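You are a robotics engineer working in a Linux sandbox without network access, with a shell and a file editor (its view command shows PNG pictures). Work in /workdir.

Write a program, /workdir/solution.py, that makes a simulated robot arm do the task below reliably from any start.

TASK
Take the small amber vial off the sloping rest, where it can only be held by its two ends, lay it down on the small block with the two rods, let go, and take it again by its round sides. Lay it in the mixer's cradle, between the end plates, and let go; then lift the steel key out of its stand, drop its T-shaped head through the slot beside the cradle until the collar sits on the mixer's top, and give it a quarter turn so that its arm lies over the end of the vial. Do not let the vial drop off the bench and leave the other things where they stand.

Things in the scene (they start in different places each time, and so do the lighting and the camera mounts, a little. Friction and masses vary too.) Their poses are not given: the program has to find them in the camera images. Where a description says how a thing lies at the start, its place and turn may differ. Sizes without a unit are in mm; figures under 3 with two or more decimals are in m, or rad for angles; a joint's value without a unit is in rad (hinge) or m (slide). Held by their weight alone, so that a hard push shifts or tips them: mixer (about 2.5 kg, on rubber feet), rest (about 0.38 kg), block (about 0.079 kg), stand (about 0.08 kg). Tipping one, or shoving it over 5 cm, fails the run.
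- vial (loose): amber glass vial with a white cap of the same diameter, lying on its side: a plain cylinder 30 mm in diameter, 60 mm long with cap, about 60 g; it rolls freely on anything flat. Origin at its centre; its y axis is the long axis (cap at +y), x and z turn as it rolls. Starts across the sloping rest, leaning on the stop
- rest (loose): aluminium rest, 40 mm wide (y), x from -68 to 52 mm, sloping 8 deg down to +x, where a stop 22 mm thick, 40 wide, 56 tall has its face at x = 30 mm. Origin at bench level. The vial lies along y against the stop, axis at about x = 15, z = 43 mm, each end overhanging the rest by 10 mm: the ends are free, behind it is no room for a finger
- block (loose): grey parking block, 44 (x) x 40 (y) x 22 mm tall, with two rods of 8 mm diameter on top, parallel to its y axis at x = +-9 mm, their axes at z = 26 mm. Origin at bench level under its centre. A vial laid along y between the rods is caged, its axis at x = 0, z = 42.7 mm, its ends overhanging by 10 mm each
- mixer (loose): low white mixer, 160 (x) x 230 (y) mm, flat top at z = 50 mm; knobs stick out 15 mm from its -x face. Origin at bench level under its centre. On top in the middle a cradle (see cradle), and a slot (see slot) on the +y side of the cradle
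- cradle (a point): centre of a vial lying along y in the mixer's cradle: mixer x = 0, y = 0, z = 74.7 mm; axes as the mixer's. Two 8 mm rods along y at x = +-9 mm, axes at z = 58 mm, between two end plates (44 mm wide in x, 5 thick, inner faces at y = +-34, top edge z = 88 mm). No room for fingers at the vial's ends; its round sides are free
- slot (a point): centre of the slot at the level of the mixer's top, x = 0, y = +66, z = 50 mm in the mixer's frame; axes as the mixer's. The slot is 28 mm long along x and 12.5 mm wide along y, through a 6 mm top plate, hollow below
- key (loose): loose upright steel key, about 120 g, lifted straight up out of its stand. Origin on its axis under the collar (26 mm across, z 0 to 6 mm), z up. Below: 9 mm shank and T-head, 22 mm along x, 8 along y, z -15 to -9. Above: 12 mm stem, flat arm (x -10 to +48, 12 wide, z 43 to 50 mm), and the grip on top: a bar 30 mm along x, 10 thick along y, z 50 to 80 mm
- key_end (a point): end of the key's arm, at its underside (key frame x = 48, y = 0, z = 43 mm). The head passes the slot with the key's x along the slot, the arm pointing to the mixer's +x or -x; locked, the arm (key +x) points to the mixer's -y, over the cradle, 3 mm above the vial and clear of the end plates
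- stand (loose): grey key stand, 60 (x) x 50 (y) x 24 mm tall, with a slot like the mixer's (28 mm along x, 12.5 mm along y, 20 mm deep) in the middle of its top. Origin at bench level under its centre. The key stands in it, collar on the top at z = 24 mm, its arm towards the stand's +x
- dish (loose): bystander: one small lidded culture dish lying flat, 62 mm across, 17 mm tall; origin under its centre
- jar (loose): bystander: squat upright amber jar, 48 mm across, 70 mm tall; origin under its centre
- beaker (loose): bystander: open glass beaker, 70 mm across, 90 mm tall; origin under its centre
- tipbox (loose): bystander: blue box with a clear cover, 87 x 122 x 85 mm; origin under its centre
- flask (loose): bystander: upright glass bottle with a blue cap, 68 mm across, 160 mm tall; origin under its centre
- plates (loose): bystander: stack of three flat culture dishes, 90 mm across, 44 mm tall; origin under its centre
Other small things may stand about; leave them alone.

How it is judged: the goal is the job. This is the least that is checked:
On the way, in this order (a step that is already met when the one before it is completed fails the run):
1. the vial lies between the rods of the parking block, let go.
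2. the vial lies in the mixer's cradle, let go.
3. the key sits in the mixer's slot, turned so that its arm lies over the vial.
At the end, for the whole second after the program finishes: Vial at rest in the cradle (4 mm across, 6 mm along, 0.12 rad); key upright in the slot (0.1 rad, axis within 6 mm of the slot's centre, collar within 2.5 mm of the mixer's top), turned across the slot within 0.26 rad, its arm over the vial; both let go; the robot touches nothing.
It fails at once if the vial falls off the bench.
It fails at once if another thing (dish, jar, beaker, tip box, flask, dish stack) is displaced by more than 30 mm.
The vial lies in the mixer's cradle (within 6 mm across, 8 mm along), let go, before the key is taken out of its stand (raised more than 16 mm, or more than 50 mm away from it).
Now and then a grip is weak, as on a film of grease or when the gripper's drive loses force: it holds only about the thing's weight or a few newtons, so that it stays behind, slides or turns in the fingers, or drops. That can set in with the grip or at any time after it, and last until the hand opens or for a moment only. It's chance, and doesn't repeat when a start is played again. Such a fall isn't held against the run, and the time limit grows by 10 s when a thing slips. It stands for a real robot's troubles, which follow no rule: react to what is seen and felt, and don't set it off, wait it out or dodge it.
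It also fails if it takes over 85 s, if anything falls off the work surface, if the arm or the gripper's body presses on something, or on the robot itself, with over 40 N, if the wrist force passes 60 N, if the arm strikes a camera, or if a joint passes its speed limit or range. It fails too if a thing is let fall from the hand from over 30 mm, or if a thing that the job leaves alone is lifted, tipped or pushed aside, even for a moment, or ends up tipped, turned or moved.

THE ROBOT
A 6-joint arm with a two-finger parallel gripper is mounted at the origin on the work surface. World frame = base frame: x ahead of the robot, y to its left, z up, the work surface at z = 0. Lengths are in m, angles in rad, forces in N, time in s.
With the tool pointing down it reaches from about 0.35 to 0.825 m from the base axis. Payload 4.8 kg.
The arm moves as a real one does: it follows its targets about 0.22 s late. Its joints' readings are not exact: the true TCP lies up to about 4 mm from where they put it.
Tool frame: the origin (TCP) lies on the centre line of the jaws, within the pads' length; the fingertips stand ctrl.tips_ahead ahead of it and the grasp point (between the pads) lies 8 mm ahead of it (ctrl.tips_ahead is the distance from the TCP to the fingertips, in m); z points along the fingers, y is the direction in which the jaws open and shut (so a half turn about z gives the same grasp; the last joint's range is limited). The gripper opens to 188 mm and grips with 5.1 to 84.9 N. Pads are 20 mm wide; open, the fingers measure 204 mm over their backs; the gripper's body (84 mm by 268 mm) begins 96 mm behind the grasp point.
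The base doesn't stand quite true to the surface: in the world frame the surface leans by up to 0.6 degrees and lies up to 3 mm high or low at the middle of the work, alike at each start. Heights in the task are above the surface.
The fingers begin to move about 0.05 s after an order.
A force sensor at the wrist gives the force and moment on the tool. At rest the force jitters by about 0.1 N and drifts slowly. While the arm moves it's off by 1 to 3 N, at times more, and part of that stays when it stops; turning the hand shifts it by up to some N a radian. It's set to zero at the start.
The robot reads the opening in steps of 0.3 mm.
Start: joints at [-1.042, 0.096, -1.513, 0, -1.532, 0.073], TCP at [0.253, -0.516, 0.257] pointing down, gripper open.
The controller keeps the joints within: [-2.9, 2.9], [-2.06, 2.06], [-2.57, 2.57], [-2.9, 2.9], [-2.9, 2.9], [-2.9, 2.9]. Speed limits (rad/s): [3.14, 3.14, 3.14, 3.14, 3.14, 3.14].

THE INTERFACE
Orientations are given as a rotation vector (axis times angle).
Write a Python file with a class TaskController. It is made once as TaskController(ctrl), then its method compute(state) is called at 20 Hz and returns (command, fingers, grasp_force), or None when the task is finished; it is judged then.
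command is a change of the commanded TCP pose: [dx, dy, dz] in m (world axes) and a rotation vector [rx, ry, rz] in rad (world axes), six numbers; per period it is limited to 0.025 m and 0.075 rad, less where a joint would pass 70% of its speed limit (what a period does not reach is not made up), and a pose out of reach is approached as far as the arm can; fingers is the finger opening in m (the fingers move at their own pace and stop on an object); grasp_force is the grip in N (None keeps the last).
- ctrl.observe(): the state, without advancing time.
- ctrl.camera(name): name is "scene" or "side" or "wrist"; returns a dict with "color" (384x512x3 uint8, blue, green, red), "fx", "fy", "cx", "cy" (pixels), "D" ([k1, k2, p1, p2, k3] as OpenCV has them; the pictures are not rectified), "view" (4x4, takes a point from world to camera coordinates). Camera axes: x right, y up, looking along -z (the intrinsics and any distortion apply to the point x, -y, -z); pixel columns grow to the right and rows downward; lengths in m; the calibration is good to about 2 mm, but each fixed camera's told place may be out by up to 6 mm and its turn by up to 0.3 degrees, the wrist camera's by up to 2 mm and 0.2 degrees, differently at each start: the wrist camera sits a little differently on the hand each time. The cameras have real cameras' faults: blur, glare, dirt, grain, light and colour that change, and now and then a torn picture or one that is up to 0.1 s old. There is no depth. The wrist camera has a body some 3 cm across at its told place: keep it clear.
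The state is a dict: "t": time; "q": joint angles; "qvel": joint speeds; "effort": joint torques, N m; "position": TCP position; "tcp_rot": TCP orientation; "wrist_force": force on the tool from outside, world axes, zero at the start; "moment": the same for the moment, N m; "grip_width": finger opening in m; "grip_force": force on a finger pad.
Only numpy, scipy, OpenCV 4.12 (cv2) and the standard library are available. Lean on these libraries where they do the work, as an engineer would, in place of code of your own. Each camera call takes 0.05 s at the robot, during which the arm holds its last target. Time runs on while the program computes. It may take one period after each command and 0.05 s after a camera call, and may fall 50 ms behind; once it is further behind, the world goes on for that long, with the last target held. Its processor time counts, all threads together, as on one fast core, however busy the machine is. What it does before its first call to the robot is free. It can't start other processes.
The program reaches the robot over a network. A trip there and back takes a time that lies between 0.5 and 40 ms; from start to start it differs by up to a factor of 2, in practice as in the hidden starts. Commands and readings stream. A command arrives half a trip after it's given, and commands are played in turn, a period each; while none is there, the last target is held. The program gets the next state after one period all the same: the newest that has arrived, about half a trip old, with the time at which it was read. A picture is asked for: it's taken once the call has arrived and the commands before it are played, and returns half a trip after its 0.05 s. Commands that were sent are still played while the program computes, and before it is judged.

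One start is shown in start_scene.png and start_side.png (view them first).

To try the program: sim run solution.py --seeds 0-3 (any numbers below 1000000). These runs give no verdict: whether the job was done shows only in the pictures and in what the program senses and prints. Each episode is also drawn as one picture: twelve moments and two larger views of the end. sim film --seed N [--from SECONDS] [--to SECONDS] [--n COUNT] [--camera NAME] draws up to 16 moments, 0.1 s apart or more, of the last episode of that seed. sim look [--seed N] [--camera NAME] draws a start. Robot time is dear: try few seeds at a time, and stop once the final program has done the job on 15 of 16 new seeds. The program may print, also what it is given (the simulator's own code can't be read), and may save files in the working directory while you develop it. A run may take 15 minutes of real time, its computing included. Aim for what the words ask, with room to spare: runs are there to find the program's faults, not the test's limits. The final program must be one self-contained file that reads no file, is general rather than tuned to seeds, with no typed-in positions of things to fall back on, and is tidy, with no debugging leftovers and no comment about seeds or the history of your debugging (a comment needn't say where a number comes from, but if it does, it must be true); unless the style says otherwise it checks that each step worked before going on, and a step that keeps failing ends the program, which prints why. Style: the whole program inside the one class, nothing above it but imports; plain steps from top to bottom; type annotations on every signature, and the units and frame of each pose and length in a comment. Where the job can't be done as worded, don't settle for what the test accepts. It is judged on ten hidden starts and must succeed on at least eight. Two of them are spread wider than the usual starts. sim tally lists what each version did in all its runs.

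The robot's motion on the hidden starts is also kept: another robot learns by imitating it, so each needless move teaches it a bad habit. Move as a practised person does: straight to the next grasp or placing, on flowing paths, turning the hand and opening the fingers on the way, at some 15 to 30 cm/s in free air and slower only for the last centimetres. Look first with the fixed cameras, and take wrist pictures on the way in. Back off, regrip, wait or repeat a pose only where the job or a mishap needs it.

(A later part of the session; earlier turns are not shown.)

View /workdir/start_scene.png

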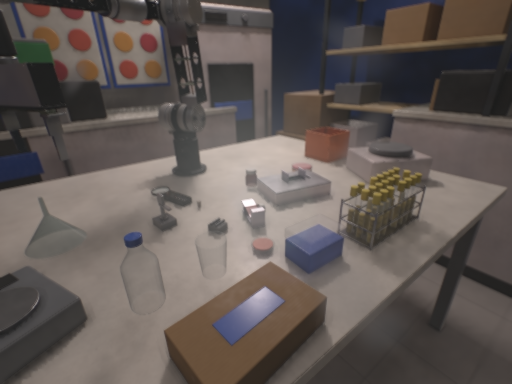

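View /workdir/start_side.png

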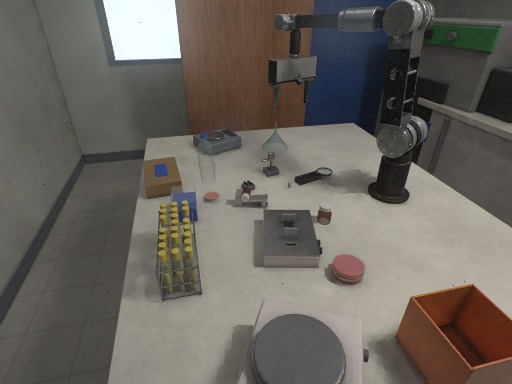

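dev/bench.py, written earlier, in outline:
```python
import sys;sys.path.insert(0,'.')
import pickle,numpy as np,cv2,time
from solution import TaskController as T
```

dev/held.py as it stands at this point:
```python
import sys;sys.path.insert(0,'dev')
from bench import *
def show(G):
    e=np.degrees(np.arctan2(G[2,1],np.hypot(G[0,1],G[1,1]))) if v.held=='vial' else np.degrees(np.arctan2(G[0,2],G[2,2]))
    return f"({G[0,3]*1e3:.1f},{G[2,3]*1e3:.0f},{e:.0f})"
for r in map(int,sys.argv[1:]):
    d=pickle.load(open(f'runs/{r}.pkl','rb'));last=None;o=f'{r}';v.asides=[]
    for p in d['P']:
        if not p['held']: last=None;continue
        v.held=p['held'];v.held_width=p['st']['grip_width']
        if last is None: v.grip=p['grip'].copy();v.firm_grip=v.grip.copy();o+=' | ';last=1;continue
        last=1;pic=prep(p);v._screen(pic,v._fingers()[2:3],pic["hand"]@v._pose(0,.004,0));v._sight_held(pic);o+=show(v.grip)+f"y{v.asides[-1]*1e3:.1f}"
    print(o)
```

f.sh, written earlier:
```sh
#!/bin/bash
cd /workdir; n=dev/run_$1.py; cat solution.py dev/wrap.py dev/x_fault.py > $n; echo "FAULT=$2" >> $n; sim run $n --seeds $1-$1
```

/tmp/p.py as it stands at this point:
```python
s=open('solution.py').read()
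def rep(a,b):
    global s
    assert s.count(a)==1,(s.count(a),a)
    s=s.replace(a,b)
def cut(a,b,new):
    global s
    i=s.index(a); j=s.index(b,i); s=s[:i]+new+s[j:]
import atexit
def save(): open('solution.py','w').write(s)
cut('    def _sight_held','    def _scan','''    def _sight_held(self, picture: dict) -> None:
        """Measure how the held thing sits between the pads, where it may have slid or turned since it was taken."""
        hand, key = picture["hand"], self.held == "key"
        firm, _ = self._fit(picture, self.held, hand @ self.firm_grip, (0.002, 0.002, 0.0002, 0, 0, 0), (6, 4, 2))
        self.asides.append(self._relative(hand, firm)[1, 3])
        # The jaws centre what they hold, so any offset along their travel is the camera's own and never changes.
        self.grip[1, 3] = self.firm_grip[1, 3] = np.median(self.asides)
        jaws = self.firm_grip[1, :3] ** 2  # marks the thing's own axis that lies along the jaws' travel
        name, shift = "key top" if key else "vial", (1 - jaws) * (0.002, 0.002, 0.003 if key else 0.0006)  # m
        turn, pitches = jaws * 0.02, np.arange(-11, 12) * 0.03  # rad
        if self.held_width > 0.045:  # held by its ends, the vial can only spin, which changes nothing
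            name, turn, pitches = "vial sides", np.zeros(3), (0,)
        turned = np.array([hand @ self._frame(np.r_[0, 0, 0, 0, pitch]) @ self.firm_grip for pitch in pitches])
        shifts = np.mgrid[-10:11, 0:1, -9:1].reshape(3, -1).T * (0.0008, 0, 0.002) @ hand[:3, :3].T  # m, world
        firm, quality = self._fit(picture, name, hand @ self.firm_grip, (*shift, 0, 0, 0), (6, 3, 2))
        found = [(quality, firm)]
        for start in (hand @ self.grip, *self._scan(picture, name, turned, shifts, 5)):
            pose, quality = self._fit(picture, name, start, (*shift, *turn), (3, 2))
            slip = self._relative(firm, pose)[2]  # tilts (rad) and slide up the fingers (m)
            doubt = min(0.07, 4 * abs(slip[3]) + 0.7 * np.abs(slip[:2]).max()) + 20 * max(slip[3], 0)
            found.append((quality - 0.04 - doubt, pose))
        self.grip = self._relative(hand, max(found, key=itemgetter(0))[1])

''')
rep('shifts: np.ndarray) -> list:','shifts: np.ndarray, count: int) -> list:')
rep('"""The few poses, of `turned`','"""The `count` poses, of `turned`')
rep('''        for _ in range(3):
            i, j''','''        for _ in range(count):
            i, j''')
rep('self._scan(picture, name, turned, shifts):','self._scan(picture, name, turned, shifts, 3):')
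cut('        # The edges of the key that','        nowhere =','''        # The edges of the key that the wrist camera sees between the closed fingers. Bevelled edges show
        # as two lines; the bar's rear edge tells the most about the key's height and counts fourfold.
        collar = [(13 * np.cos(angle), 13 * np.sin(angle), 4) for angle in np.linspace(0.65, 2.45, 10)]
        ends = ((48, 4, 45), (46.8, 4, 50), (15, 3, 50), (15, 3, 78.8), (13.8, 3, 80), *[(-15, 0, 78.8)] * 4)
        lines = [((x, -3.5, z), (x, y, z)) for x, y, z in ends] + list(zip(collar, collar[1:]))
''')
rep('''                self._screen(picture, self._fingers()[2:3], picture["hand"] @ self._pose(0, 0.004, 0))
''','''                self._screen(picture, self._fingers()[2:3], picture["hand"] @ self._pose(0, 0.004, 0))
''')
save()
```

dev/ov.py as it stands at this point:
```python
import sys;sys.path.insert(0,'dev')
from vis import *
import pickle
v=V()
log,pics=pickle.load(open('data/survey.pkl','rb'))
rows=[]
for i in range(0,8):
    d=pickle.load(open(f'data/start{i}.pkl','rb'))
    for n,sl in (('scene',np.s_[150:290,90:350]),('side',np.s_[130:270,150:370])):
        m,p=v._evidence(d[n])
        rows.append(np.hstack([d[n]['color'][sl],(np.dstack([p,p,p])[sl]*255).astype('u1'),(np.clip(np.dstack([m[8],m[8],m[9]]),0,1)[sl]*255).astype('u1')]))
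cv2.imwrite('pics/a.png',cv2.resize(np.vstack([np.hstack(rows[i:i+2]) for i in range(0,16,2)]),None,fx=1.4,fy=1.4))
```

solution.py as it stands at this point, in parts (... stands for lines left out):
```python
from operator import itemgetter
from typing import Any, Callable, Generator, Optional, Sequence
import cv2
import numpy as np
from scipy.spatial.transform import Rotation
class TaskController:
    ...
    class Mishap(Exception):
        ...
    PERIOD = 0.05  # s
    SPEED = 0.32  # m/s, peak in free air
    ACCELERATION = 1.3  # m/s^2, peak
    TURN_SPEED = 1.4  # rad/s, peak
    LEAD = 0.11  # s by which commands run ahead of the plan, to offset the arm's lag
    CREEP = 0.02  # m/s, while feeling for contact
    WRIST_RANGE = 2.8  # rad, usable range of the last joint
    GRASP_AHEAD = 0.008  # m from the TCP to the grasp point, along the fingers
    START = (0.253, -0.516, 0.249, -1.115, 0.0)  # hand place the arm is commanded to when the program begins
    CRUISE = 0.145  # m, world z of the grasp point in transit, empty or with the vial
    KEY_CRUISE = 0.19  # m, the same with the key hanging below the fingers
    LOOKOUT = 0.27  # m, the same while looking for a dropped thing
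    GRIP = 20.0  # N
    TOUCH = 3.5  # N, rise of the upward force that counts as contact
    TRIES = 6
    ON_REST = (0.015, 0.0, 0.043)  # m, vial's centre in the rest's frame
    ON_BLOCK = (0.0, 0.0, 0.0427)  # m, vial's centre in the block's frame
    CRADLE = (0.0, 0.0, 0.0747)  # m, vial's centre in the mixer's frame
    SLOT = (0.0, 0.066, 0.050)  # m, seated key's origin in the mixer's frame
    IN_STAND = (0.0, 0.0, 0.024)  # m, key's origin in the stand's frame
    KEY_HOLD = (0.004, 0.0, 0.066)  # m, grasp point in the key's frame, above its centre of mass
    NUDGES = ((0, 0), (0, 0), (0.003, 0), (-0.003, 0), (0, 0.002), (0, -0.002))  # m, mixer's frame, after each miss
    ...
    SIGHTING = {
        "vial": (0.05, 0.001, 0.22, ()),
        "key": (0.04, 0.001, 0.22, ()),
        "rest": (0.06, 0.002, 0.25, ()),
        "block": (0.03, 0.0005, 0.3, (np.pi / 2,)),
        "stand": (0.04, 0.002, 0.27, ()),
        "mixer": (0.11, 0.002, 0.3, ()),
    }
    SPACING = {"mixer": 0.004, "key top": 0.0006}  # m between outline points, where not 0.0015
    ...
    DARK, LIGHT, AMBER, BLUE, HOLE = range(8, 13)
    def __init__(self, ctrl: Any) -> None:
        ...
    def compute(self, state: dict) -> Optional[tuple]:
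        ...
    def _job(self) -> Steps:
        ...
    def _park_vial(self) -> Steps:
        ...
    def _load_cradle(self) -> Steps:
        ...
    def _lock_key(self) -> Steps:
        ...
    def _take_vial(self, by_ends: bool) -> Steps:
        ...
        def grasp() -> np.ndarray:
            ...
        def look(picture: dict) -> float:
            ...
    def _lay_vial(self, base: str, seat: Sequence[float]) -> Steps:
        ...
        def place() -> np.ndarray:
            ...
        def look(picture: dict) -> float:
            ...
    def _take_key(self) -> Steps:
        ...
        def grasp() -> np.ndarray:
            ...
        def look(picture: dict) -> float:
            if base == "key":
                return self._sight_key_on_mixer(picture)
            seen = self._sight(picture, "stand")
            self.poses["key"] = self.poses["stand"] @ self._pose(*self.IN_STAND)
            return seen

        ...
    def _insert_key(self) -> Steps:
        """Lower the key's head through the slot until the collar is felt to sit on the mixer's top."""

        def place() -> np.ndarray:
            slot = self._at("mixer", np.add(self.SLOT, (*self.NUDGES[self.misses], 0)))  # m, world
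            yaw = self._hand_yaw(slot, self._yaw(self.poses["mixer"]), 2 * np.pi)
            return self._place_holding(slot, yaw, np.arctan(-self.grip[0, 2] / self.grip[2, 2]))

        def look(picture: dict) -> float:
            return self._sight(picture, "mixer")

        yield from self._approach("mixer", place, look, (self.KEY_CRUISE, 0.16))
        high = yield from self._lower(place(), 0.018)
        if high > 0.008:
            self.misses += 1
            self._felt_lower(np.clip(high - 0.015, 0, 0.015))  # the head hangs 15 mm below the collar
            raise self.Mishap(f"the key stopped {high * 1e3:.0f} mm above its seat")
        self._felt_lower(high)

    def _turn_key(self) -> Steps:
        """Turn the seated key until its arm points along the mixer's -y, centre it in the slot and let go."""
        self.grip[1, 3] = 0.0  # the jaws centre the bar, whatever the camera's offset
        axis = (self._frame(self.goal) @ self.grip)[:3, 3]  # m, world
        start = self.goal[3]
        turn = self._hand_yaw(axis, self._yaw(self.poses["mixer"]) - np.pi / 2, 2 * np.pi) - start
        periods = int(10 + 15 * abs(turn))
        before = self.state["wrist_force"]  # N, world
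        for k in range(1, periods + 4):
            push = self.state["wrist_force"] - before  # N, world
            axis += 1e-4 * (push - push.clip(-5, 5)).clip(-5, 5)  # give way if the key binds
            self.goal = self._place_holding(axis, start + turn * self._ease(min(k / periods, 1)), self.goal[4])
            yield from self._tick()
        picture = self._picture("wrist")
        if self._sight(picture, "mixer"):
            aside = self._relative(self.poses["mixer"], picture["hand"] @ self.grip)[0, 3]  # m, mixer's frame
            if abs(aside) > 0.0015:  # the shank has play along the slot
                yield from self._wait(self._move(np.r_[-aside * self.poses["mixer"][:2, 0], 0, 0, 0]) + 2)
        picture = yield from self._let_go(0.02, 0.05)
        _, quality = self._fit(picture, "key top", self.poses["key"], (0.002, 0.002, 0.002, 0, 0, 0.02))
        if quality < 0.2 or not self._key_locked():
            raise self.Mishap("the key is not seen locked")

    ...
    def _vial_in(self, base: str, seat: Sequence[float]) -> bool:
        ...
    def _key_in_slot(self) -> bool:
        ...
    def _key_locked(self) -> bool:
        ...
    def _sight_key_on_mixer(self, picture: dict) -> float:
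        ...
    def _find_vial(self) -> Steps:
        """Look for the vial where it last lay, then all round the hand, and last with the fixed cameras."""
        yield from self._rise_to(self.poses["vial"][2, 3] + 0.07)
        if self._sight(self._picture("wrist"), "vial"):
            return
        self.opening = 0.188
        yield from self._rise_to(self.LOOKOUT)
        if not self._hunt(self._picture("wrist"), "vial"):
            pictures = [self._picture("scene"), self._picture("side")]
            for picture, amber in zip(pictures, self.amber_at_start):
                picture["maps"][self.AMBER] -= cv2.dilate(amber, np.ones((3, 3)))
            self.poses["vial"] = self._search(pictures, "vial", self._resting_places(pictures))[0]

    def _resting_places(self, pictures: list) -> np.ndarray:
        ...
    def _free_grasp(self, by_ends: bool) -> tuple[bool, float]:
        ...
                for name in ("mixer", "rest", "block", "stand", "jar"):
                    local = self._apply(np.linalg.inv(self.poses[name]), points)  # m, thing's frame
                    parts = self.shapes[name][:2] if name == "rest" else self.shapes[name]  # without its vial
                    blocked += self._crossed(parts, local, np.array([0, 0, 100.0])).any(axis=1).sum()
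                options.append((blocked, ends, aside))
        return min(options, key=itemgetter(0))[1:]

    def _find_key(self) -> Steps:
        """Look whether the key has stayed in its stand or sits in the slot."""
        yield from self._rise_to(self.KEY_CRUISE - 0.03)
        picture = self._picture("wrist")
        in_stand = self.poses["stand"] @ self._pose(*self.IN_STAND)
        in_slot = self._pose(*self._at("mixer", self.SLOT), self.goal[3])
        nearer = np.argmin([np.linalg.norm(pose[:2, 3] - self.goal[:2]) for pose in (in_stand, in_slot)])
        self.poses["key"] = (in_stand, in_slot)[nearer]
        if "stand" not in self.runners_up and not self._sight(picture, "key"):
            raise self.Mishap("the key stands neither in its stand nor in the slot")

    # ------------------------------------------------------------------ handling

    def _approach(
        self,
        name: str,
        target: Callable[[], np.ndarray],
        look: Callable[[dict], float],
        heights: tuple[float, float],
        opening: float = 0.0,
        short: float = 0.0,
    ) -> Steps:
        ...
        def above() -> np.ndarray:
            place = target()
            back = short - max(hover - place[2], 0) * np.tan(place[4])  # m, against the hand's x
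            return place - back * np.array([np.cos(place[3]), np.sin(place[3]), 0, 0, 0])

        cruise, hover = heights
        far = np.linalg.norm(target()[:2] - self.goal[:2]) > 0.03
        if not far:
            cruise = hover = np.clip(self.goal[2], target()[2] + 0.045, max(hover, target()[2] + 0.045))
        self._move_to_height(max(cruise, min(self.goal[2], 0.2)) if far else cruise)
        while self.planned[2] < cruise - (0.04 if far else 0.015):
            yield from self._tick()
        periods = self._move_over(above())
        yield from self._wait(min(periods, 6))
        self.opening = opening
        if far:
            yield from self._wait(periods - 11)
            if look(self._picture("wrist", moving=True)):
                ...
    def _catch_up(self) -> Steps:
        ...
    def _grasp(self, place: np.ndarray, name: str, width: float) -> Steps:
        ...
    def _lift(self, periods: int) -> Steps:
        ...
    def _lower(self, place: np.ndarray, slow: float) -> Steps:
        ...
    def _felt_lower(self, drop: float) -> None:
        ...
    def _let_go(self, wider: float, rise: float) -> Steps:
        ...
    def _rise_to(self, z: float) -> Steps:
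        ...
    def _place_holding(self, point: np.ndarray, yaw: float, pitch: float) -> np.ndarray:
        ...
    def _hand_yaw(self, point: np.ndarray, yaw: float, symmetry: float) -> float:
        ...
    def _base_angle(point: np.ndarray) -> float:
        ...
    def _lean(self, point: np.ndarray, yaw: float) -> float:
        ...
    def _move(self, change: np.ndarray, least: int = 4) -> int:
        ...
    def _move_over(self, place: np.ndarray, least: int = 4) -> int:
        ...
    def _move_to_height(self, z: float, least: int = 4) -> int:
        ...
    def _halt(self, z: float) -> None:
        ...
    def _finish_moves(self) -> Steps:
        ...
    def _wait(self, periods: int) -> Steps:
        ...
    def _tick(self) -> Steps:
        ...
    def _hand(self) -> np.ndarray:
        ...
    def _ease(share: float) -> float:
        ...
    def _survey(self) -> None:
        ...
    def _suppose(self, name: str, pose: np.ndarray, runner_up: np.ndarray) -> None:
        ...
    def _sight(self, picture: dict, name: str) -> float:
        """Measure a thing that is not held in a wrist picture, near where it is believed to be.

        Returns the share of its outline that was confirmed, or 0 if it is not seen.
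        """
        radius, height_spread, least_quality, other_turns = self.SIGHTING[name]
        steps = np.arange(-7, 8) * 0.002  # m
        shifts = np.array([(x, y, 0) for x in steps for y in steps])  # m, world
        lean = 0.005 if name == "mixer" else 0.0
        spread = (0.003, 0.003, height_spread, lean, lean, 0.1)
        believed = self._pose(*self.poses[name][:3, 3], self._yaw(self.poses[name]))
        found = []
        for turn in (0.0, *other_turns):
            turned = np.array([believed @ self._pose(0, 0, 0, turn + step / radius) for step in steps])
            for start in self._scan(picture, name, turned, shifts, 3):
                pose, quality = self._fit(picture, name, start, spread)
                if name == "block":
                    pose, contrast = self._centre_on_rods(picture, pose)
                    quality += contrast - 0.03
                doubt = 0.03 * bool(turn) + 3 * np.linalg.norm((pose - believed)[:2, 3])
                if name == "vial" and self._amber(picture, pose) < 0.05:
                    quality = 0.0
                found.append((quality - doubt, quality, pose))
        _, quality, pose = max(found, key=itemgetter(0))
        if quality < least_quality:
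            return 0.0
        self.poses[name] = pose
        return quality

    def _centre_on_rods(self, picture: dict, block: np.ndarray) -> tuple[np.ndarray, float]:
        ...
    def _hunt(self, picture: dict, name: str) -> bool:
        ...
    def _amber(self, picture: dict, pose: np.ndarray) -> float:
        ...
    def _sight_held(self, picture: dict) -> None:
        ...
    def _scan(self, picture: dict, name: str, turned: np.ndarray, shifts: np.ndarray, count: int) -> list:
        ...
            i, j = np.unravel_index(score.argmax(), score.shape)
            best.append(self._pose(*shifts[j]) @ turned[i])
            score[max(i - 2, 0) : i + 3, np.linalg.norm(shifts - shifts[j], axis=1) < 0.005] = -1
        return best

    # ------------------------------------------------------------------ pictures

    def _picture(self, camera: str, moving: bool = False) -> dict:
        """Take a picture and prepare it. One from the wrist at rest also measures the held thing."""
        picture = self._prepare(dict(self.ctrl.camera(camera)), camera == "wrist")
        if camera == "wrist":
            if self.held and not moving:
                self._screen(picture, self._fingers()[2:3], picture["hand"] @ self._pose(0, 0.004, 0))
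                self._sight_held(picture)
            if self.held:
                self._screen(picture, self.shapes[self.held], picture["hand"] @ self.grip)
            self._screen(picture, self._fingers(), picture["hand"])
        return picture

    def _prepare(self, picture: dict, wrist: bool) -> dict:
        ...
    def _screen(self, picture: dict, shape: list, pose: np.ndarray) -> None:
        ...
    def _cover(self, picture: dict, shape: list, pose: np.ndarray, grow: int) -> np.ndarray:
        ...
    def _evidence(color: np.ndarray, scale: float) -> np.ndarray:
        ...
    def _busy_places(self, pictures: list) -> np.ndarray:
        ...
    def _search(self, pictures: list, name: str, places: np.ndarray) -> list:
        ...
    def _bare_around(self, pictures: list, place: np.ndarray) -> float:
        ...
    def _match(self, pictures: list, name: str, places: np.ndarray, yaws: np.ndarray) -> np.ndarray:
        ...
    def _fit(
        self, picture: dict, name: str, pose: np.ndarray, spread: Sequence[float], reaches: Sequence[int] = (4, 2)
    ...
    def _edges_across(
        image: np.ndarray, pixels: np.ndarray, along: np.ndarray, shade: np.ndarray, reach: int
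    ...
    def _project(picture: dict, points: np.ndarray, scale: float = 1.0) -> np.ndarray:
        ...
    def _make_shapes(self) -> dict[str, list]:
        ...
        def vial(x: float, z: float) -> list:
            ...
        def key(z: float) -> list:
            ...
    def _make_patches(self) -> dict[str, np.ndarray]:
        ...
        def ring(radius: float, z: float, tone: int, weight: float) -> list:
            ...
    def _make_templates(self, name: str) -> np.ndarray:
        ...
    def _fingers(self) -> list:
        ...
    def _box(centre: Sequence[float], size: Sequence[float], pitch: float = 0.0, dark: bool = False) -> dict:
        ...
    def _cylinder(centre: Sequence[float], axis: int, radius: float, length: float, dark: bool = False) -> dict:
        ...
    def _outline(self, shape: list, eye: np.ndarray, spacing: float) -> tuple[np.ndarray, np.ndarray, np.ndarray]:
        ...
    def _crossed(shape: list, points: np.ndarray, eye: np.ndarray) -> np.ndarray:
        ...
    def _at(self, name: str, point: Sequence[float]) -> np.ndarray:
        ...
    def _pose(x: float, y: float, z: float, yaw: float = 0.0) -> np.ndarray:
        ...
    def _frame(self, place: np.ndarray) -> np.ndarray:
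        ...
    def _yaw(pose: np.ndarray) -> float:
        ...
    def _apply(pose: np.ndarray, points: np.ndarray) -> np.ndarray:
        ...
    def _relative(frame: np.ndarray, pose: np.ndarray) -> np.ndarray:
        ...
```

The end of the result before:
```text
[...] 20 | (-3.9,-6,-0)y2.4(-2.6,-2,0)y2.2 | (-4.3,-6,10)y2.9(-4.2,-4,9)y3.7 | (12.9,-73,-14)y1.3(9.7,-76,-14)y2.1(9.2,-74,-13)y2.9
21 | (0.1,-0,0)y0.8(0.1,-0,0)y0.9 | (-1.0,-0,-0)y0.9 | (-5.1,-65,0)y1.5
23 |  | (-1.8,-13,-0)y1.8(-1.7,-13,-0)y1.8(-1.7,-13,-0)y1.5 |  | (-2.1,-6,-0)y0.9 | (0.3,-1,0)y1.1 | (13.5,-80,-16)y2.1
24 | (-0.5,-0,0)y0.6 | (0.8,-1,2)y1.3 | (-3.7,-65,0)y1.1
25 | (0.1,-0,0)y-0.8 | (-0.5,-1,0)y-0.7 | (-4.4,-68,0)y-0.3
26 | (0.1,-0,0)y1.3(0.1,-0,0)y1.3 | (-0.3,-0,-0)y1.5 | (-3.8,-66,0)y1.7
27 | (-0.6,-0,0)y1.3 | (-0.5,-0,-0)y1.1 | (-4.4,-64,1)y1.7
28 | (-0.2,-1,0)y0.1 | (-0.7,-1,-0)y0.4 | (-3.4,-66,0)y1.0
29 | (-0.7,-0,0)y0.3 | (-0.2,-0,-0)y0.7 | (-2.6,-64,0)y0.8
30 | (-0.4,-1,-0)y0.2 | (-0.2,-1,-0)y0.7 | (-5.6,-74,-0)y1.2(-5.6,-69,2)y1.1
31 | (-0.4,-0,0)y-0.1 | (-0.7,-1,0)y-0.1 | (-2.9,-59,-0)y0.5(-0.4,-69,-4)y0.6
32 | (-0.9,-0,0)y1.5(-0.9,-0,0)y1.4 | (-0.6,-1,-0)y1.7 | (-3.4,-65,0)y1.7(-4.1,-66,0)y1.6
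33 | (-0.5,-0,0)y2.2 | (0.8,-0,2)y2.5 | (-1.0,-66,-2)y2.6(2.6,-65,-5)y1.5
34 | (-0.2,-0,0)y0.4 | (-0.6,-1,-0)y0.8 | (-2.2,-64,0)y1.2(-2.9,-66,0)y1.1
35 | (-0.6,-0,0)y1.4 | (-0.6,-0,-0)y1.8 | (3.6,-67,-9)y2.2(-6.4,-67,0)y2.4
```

```bash
cd /workdir && export OMP_NUM_THREADS=1 OPENBLAS_NUM_THREADS=1; cat > dev/hk.py <<'E'
import sys;sys.path.insert(0,'dev')
from bench import *
for r in map(int,sys.argv[1:]):
    d=pickle.load(open(f'runs/{r}.pkl','rb'));last=None;v.asides=[]
    for p in d['P']:
        if not p['held']: last=None;continue
        v.held=p['held'];v.held_width=p['st']['grip_width']
        if last is None: v.grip=p['grip'].copy();v.firm_grip=v.grip.copy();last=1;continue
        pic=prep(p);v._screen(pic,v._fingers()[2:3],pic["hand"]@v._pose(0,.004,0));log=[];fit=v._fit
        v._fit=lambda *a:(log.append(fit(*a)),log[-1])[1];v._sight_held(pic);del v._fit
        if v.held!='key': continue
        def sh(Q,q): G=v._relative(pic['hand'],Q);return f"({G[0,3]*1e3:.1f},{G[2,3]*1e3:.0f},{np.degrees(np.arctan2(G[0,2],G[2,2])):.0f}){q:+.2f}"
        print(r,p['id'],sh(*log[1]),' '.join(sh(Q,q-log[1][1]) for Q,q in sorted(log[2:],key=lambda a:-a[1])[:3]))
E
python3 dev/hk.py 10 11 12 13 14 16 17 18 19 20 21 23 24 25 26 27 28 29 30 31 32 33 34 35
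```

```text
10 14 (-3.5,-64,0)+0.46 (-3.8,-63,0)+0.02 (-3.9,-63,1)+0.02 (-3.3,-64,-0)-0.02
11 14 (-2.2,-61,0)+0.56 (-3.0,-67,-2)-0.03 (-3.2,-66,-1)-0.06 (0.3,-63,-3)-0.12
12 14 (-2.1,-61,0)+0.47 (-3.6,-66,-1)+0.04 (0.1,-63,-3)+0.02 (-2.6,-67,-2)-0.01
13 15 (-3.5,-63,0)+0.47 (-2.2,-66,-2)+0.03 (-3.1,-64,-1)+0.03 (-3.0,-64,-1)+0.02
14 17 (-7.9,-66,0)+0.47 (-8.3,-67,0)+0.00 (-11.7,-63,5)-0.02 (-10.8,-71,1)-0.04
14 18 (-7.6,-67,0)+0.31 (-7.9,-72,-2)+0.14 (14.9,-63,-19)+0.13 (-9.3,-68,1)+0.12
16 14 (-3.8,-65,0)+0.40 (-3.1,-65,-1)+0.08 (-2.0,-66,-2)+0.05 (-1.9,-71,-3)+0.02
17 14 (-3.3,-66,0)+0.60 (-3.2,-66,-0)+0.02 (-2.7,-67,-1)+0.00 (-4.0,-65,1)-0.06
18 14 (-3.9,-68,0)+0.49 (-4.1,-68,0)+0.02 (-4.2,-67,0)+0.01 (-3.8,-69,-0)-0.04
19 14 (-2.9,-64,0)+0.44 (-3.2,-64,0)+0.03 (-2.7,-64,-0)+0.00 (-4.1,-70,-1)-0.07
20 16 (-1.5,-55,0)+0.19 (12.9,-73,-14)+0.35 (14.4,-66,-12)+0.31 (11.3,-78,-15)+0.31
20 17 (-2.6,-69,-0)+0.44 (9.7,-76,-14)+0.17 (9.9,-75,-13)+0.13 (11.0,-73,-14)+0.13
20 18 (-2.5,-68,0)+0.36 (9.2,-74,-13)+0.24 (8.5,-75,-12)+0.23 (8.9,-74,-12)+0.23
21 23 (-5.1,-65,0)+0.42 (2.7,-75,-11)+0.01 (-5.2,-65,0)-0.00 (-7.0,-63,2)-0.00
23 30 (-3.8,-65,-0)+0.32 (13.5,-80,-16)+0.13 (-11.3,-75,7)+0.12 (-12.4,-77,7)+0.11
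24 15 (-3.7,-65,0)+0.49 (-3.0,-65,-1)+0.04 (-3.4,-65,-0)+0.02 (-3.2,-66,-1)-0.02
25 14 (-4.4,-68,0)+0.39 (-4.8,-68,0)+0.02 (-4.7,-68,0)+0.02 (-7.0,-76,-1)-0.00
26 15 (-3.8,-66,0)+0.47 (1.8,-70,-6)+0.00 (-4.3,-66,1)-0.06 (8.2,-70,-12)-0.12
27 14 (-3.7,-64,0)+0.49 (-4.4,-64,1)+0.07 (-5.4,-63,2)+0.04 (-2.9,-65,-1)-0.04
28 14 (-3.4,-66,0)+0.47 (-4.2,-65,1)+0.03 (-3.7,-66,0)+0.02 (-1.4,-67,-2)-0.06
29 15 (-2.6,-64,0)+0.52 (6.1,-69,-7)-0.03 (-3.2,-70,0)-0.07 (0.9,-74,-5)-0.08
30 14 (-3.6,-69,0)+0.30 (-5.6,-74,-0)+0.16 (7.4,-64,-7)+0.09 (-2.0,-70,-2)+0.07
30 15 (-4.0,-71,0)+0.34 (8.8,-63,-8)+0.20 (-5.6,-69,2)+0.14 (4.3,-69,-6)+0.08
31 14 (-2.9,-59,-0)+0.46 (-3.5,-67,-0)+0.03 (-3.4,-67,-0)+0.02 (0.6,-70,-5)-0.01
31 15 (-3.6,-67,-0)+0.42 (-0.4,-69,-4)+0.11 (0.0,-70,-4)+0.09 (12.3,-65,-13)-0.00
32 15 (-3.4,-65,0)+0.47 (-2.1,-66,-2)+0.03 (-3.5,-65,0)-0.01 (-12.6,-74,11)-0.03
32 16 (-4.1,-66,0)+0.29 (0.8,-71,-4)+0.05 (-4.6,-65,1)+0.03 (18.6,-72,-17)+0.02
33 14 (-2.4,-65,0)+0.42 (-1.0,-66,-2)+0.14 (-1.5,-65,-1)+0.11 (-8.2,-88,6)+0.01
33 15 (-4.8,-65,0)+0.30 (2.6,-65,-5)+0.23 (7.9,-66,-11)+0.18 (-4.9,-69,-1)+0.16
34 14 (-2.2,-64,0)+0.45 (-2.8,-70,-2)+0.02 (-3.7,-69,-1)+0.01 (-2.2,-64,0)-0.01
34 15 (-2.9,-66,0)+0.47 (0.9,-69,-4)+0.01 (-4.4,-65,1)+0.01 (-3.8,-64,1)+0.01
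35 16 (-5.1,-64,0)+0.31 (3.6,-67,-9)+0.12 (-2.0,-66,-3)+0.10 (-2.6,-75,-7)+0.04
35 17 (-6.4,-67,0)+0.45 (-7.2,-66,1)+0.01 (-4.0,-68,-3)+0.00 (-4.2,-69,-3)-0.00
```

```bash
cd /workdir && export OMP_NUM_THREADS=1 OPENBLAS_NUM_THREADS=1; cat /tmp/lib.py - > /tmp/p.py <<'E'
rep('''            doubt = min(0.07, 4 * abs(slip[3]) + 0.7 * np.abs(slip[:2]).max()) + 20 * max(slip[3], 0)
            found.append((quality - 0.04 - doubt, pose))
''','''            doubt = 0.04 + 4 * abs(slip[3]) + 20 * max(slip[3], 0) + (0.7 if key else 0.35) * np.abs(slip[:2]).max()
            found.append((quality - doubt / (1 + self.misses), pose))  # a miss makes a slip likelier
''')
rep('moving: bool = False','measure_held: bool = False')
rep('''"""Take a picture and prepare it. One from the wrist at rest also measures the held thing."""''','''"""Take a picture and prepare it; in one from the wrist, the fingers and what they hold are masked out."""''')
rep('if self.held and not moving:','if self.held and measure_held:')
rep('self._picture("wrist", moving=True)','self._picture("wrist")')
rep('''            picture = self._picture("wrist")
            if look(picture) or''','''            picture = self._picture("wrist", measure_held=True)
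            if look(picture) or''')
rep('''        picture = self._picture("wrist")
        if self._sight(picture, "mixer"):''','''        self.grip[1, 3] = np.median(self.asides)  # as the camera sees it
        picture = self._picture("wrist")
        if self._sight(picture, "mixer"):''')
rep('quality < 0.2 or','quality < 0.15 or')
rep('steps = np.arange(-7, 8) * 0.002  # m','steps = np.arange(-7, 8) * (0.001 if name == "key" else 0.002)  # m; a slot leaves the key little play')
cut('''        picture = self._picture("wrist")
        in_stand''','''    # ------------------------------------------------------------------ handling''','''        in_stand = self.poses["stand"] @ self._pose(*self.IN_STAND)  # m, world
        in_slot = self._pose(*self._at("mixer", self.SLOT), self.goal[3])  # m, world
        self.poses["key"] = in_slot if np.linalg.norm(in_slot[:2, 3] - self.goal[:2]) < 0.04 else in_stand
        if self._key_in_slot() and not self._sight_key_on_mixer(self._picture("wrist")):
            raise self.Mishap("the key is not seen in the slot")

''')
rep('"""Look whether the key has stayed in its stand or sits in the slot."""','"""Over the slot, look whether the key sits in it; anywhere else it can only be taken from its stand."""')
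rep('''            seen = self._sight(picture, "stand")
            self.poses["key"] = self.poses["stand"] @ self._pose(*self.IN_STAND)
            return seen
''','''            seen = self._sight(picture, "stand")
            self.poses["key"] = self.poses["stand"] @ self._pose(*self.IN_STAND)
            return seen
''')
save()
E
python3 /tmp/p.py; python3 dev/held.py 14 16 20 23 30 33 35
dev/f.sh 43 "dict(ends=('off',-2,8,0),sides=('off',-5,5,-.12),key=('off',0,12,.08))"
dev/f.sh 44 "dict(key=('loose',45,5))"
```

```text
14 | (-0.9,-1,-0)y0.7 | (-0.9,-0,-0)y0.5 |  | (-7.9,-66,0)y1.8(-9.3,-68,1)y1.8
16 | (-0.1,-0,0)y1.2 | (-0.3,-0,-0)y1.1 | (-3.1,-65,-1)y1.7
20 | (-3.9,-6,-0)y2.4(-2.6,-2,0)y2.2 | (-4.3,-6,10)y2.9(-4.2,-4,9)y3.7 | (14.4,-66,-12)y1.3(-2.6,-69,-0)y2.1(8.9,-74,-12)y2.9
23 |  | (-1.8,-13,-0)y1.8(-1.7,-13,-0)y1.8(-1.7,-13,-0)y1.5 |  | (-2.1,-6,-0)y0.9 | (0.3,-1,0)y1.1 | (-3.8,-65,-0)y2.1
30 | (-0.4,-1,-0)y0.2 | (-0.2,-1,-0)y0.7 | (-5.6,-74,-0)y1.2(-5.6,-69,2)y1.1
33 | (-0.5,-0,0)y2.2 | (0.8,-0,2)y2.5 | (-1.0,-66,-2)y2.6(2.6,-65,-5)y1.5
35 | (-0.6,-0,0)y1.4 | (-0.6,-0,-0)y1.8 | (-2.0,-66,-3)y2.2(-6.4,-67,0)y2.4
seed 43: ran (30.39 s, 0.76 s of it while the program computed)
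  peaks (forces smoothed over 0.04 s; joint_speed as a share of its limit): {'wrist_N': 11.92, 'joint_speed': 0.45}
  printed:
    true grip ends [ 1.5  0.  -8.4] 0
    true grip sides [ 4.2  0.  -6.8] 0.12
    true grip key [  1.1   0.  -79.3] -0.08
    23.9 s, trying to lock the key: the key stopped 10 mm above its seat
    Done: the vial lies in the cradle under the locked key.
    saved run | 36 | pictures | 18 | vial high -3.0 grip [ 3.   0.6 -8.3] pitch 0.00 | vial high -2.8 grip [ 4.4  0.6 -6.6] pitch -0.12 | key high 9.6 grip [ -1.1   0.6 -82. ] pitch 0.07 | key high -2.1 grip [  3.5   0.7 -78. ] pitch 0.11
seed 43 drawn, picture: /workdir/pics/film_62_43.png
1 run
seed 44: ran (23.43 s, 0.81 s of it while the program computed)
  peaks (forces smoothed over 0.04 s; joint_speed as a share of its limit): {'wrist_N': 5.88, 'joint_speed': 0.49}
  printed:
    20.1 s, trying to lock the key: the key slipped out of the fingers
    20.4 s, trying to lock the key: the key is not seen in the slot
    20.8 s, trying to lock the key: the key is not seen in the slot
    21.2 s, trying to lock the key: the key is not seen in the slot
    21.6 s, trying to lock the key: the key is not seen in the slot
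    22.1 s, trying to lock the key: the key is not seen in the slot
    Stopped: could not lock the key in 6 tries.
    saved run | 37 | pictures | 19 | vial high -0.7 grip [ 0.   2.9 -0.3] pitch -0.00 | vial high -0.5 grip [ 0.4  2.6 -0.2] pitch 0.00
seed 44 drawn, picture: /workdir/pics/film_63_44.png
1 run
```

View /workdir/pics/film_63_44.png

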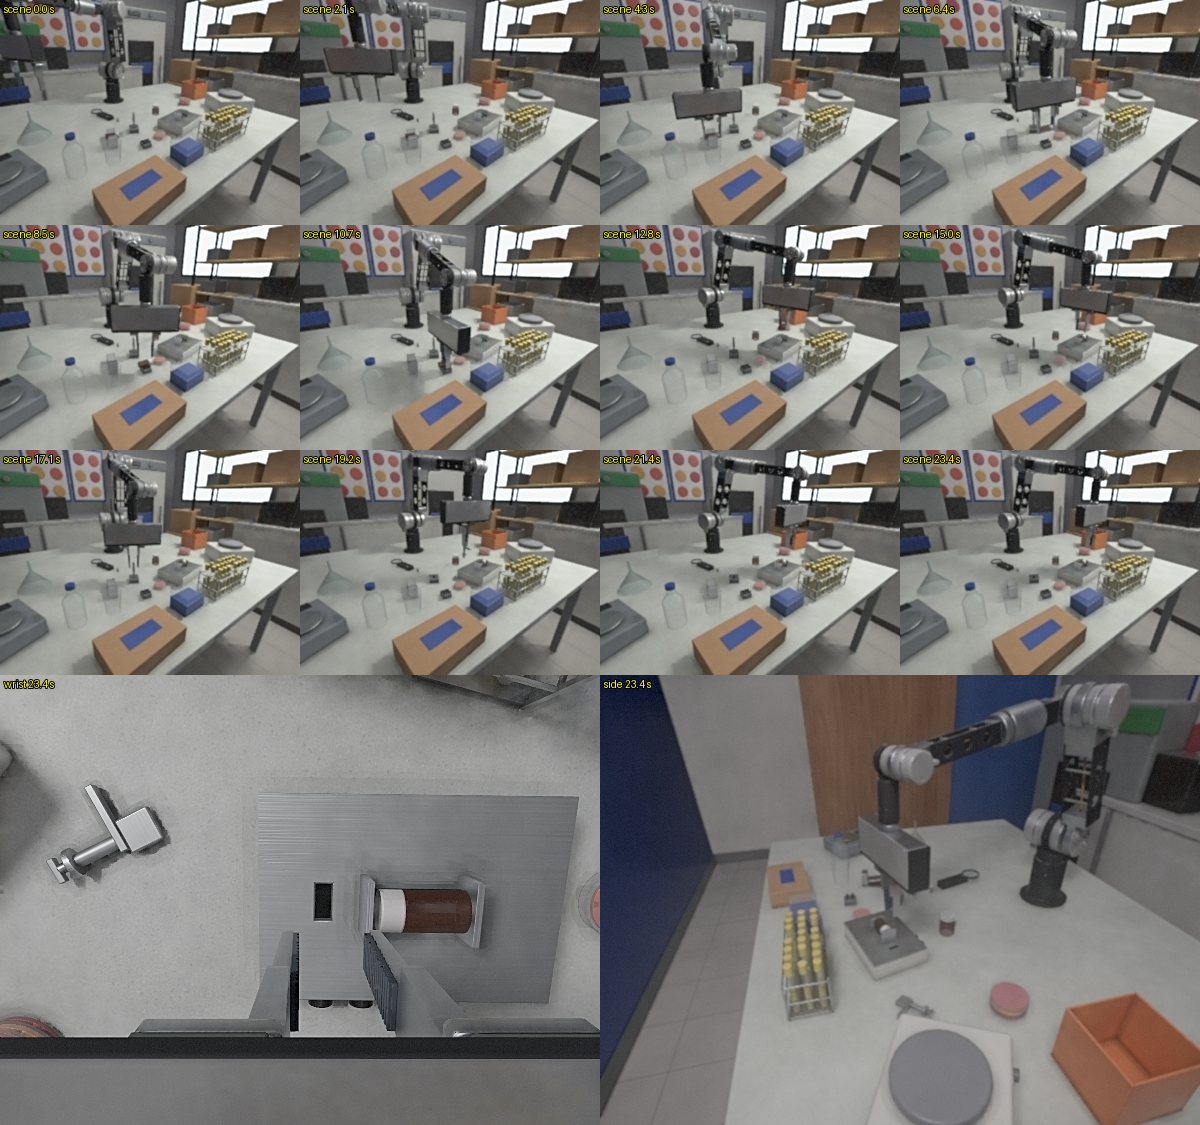

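```bash
cd /workdir && export OMP_NUM_THREADS=1 OPENBLAS_NUM_THREADS=1; cat /tmp/lib.py - > /tmp/p.py <<'E'
cut('    def _find_key','    # ------------------------------------------------------------------ handling','''    def _find_key(self) -> Steps:
        """Look whether the key has stayed in its stand or sits in the slot, whichever is under the hand."""
        yield from self._rise_to(self.KEY_CRUISE - 0.03)
        if "stand" in self.runners_up:  # the stand itself is still being looked for
            return
        slot = self._at("mixer", self.SLOT)  # m, world
        if np.linalg.norm(slot[:2] - self.goal[:2]) < 0.04:
            self.poses["key"] = self._pose(*slot, self.goal[3])
            seen = self._sight_key_on_mixer(self._picture("wrist"))
        else:
            self.poses["key"] = self.poses["stand"] @ self._pose(*self.IN_STAND)
            seen = self._sight(self._picture("wrist"), "key")
        if not seen:
            raise self.Mishap("the key stands neither in its stand nor in the slot, so it has fallen over")

''')
rep('if high > 0.008:','if high > 0.006:')
save()
E
python3 /tmp/p.py; cat > dev/sp.py <<'E'
import pickle,sys,numpy as np,cv2
rows=[]
for r in map(int,sys.argv[1:]):
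    d=pickle.load(open(f'runs/{r}.pkl','rb'));L=d['L'];t=np.array([l['st']['t'] for l in L]);H=np.array([l['hand'] for l in L]);P=H[:,:3,3]
    V=np.linalg.norm(np.gradient(P,t,axis=0),axis=1);Y=np.unwrap(np.arctan2(-H[:,0,1],H[:,1,1]));W=np.array([l['st']['grip_width'] for l in L])
    im=np.full((330,1800,3),255,np.uint8);X=t*55
    for k in range(33): cv2.line(im,(k*55,0),(k*55,330),(230,230,230));cv2.putText(im,str(k),(k*55,325),0,.4,(0,0,0))
    for y in (.1,.2,.3,0): cv2.line(im,(0,int(310-y*800)),(1800,int(310-y*800)),(220,220,220))
    for y,c in ((V,(0,0,0)),(P[:,2],(255,0,0)),(.2+Y*.06,(0,160,0)),(W*.5,(0,140,255))): cv2.polylines(im,[np.c_[X,310-y*800].astype(np.int32)],0,c,1,cv2.LINE_AA)
    for p in d['P']: cv2.circle(im,(int(p['t']*55),8),4,(0,0,255),-1)
    rows.append(im);print(r,'path',np.linalg.norm(np.diff(P,axis=0),axis=1).sum(),'yaw travel',np.abs(np.diff(Y)).sum(),'still',(V<.01).mean())
cv2.imwrite('pics/a.png',np.vstack(rows))
E
python3 dev/sp.py 30 31 32 34
```

View /workdir/pics/a.png

```text
30 path 2.646995893731847 yaw travel 6.212260419215874 still 0.23217922606924643
31 path 3.107548658951602 yaw travel 6.481576889169093 still 0.20793950850661624
32 path 3.4287897733198722 yaw travel 6.7963595166551265 still 0.20603907637655416
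34 path 2.8276305276828633 yaw travel 7.591152850571814 still 0.22113502935420742
```

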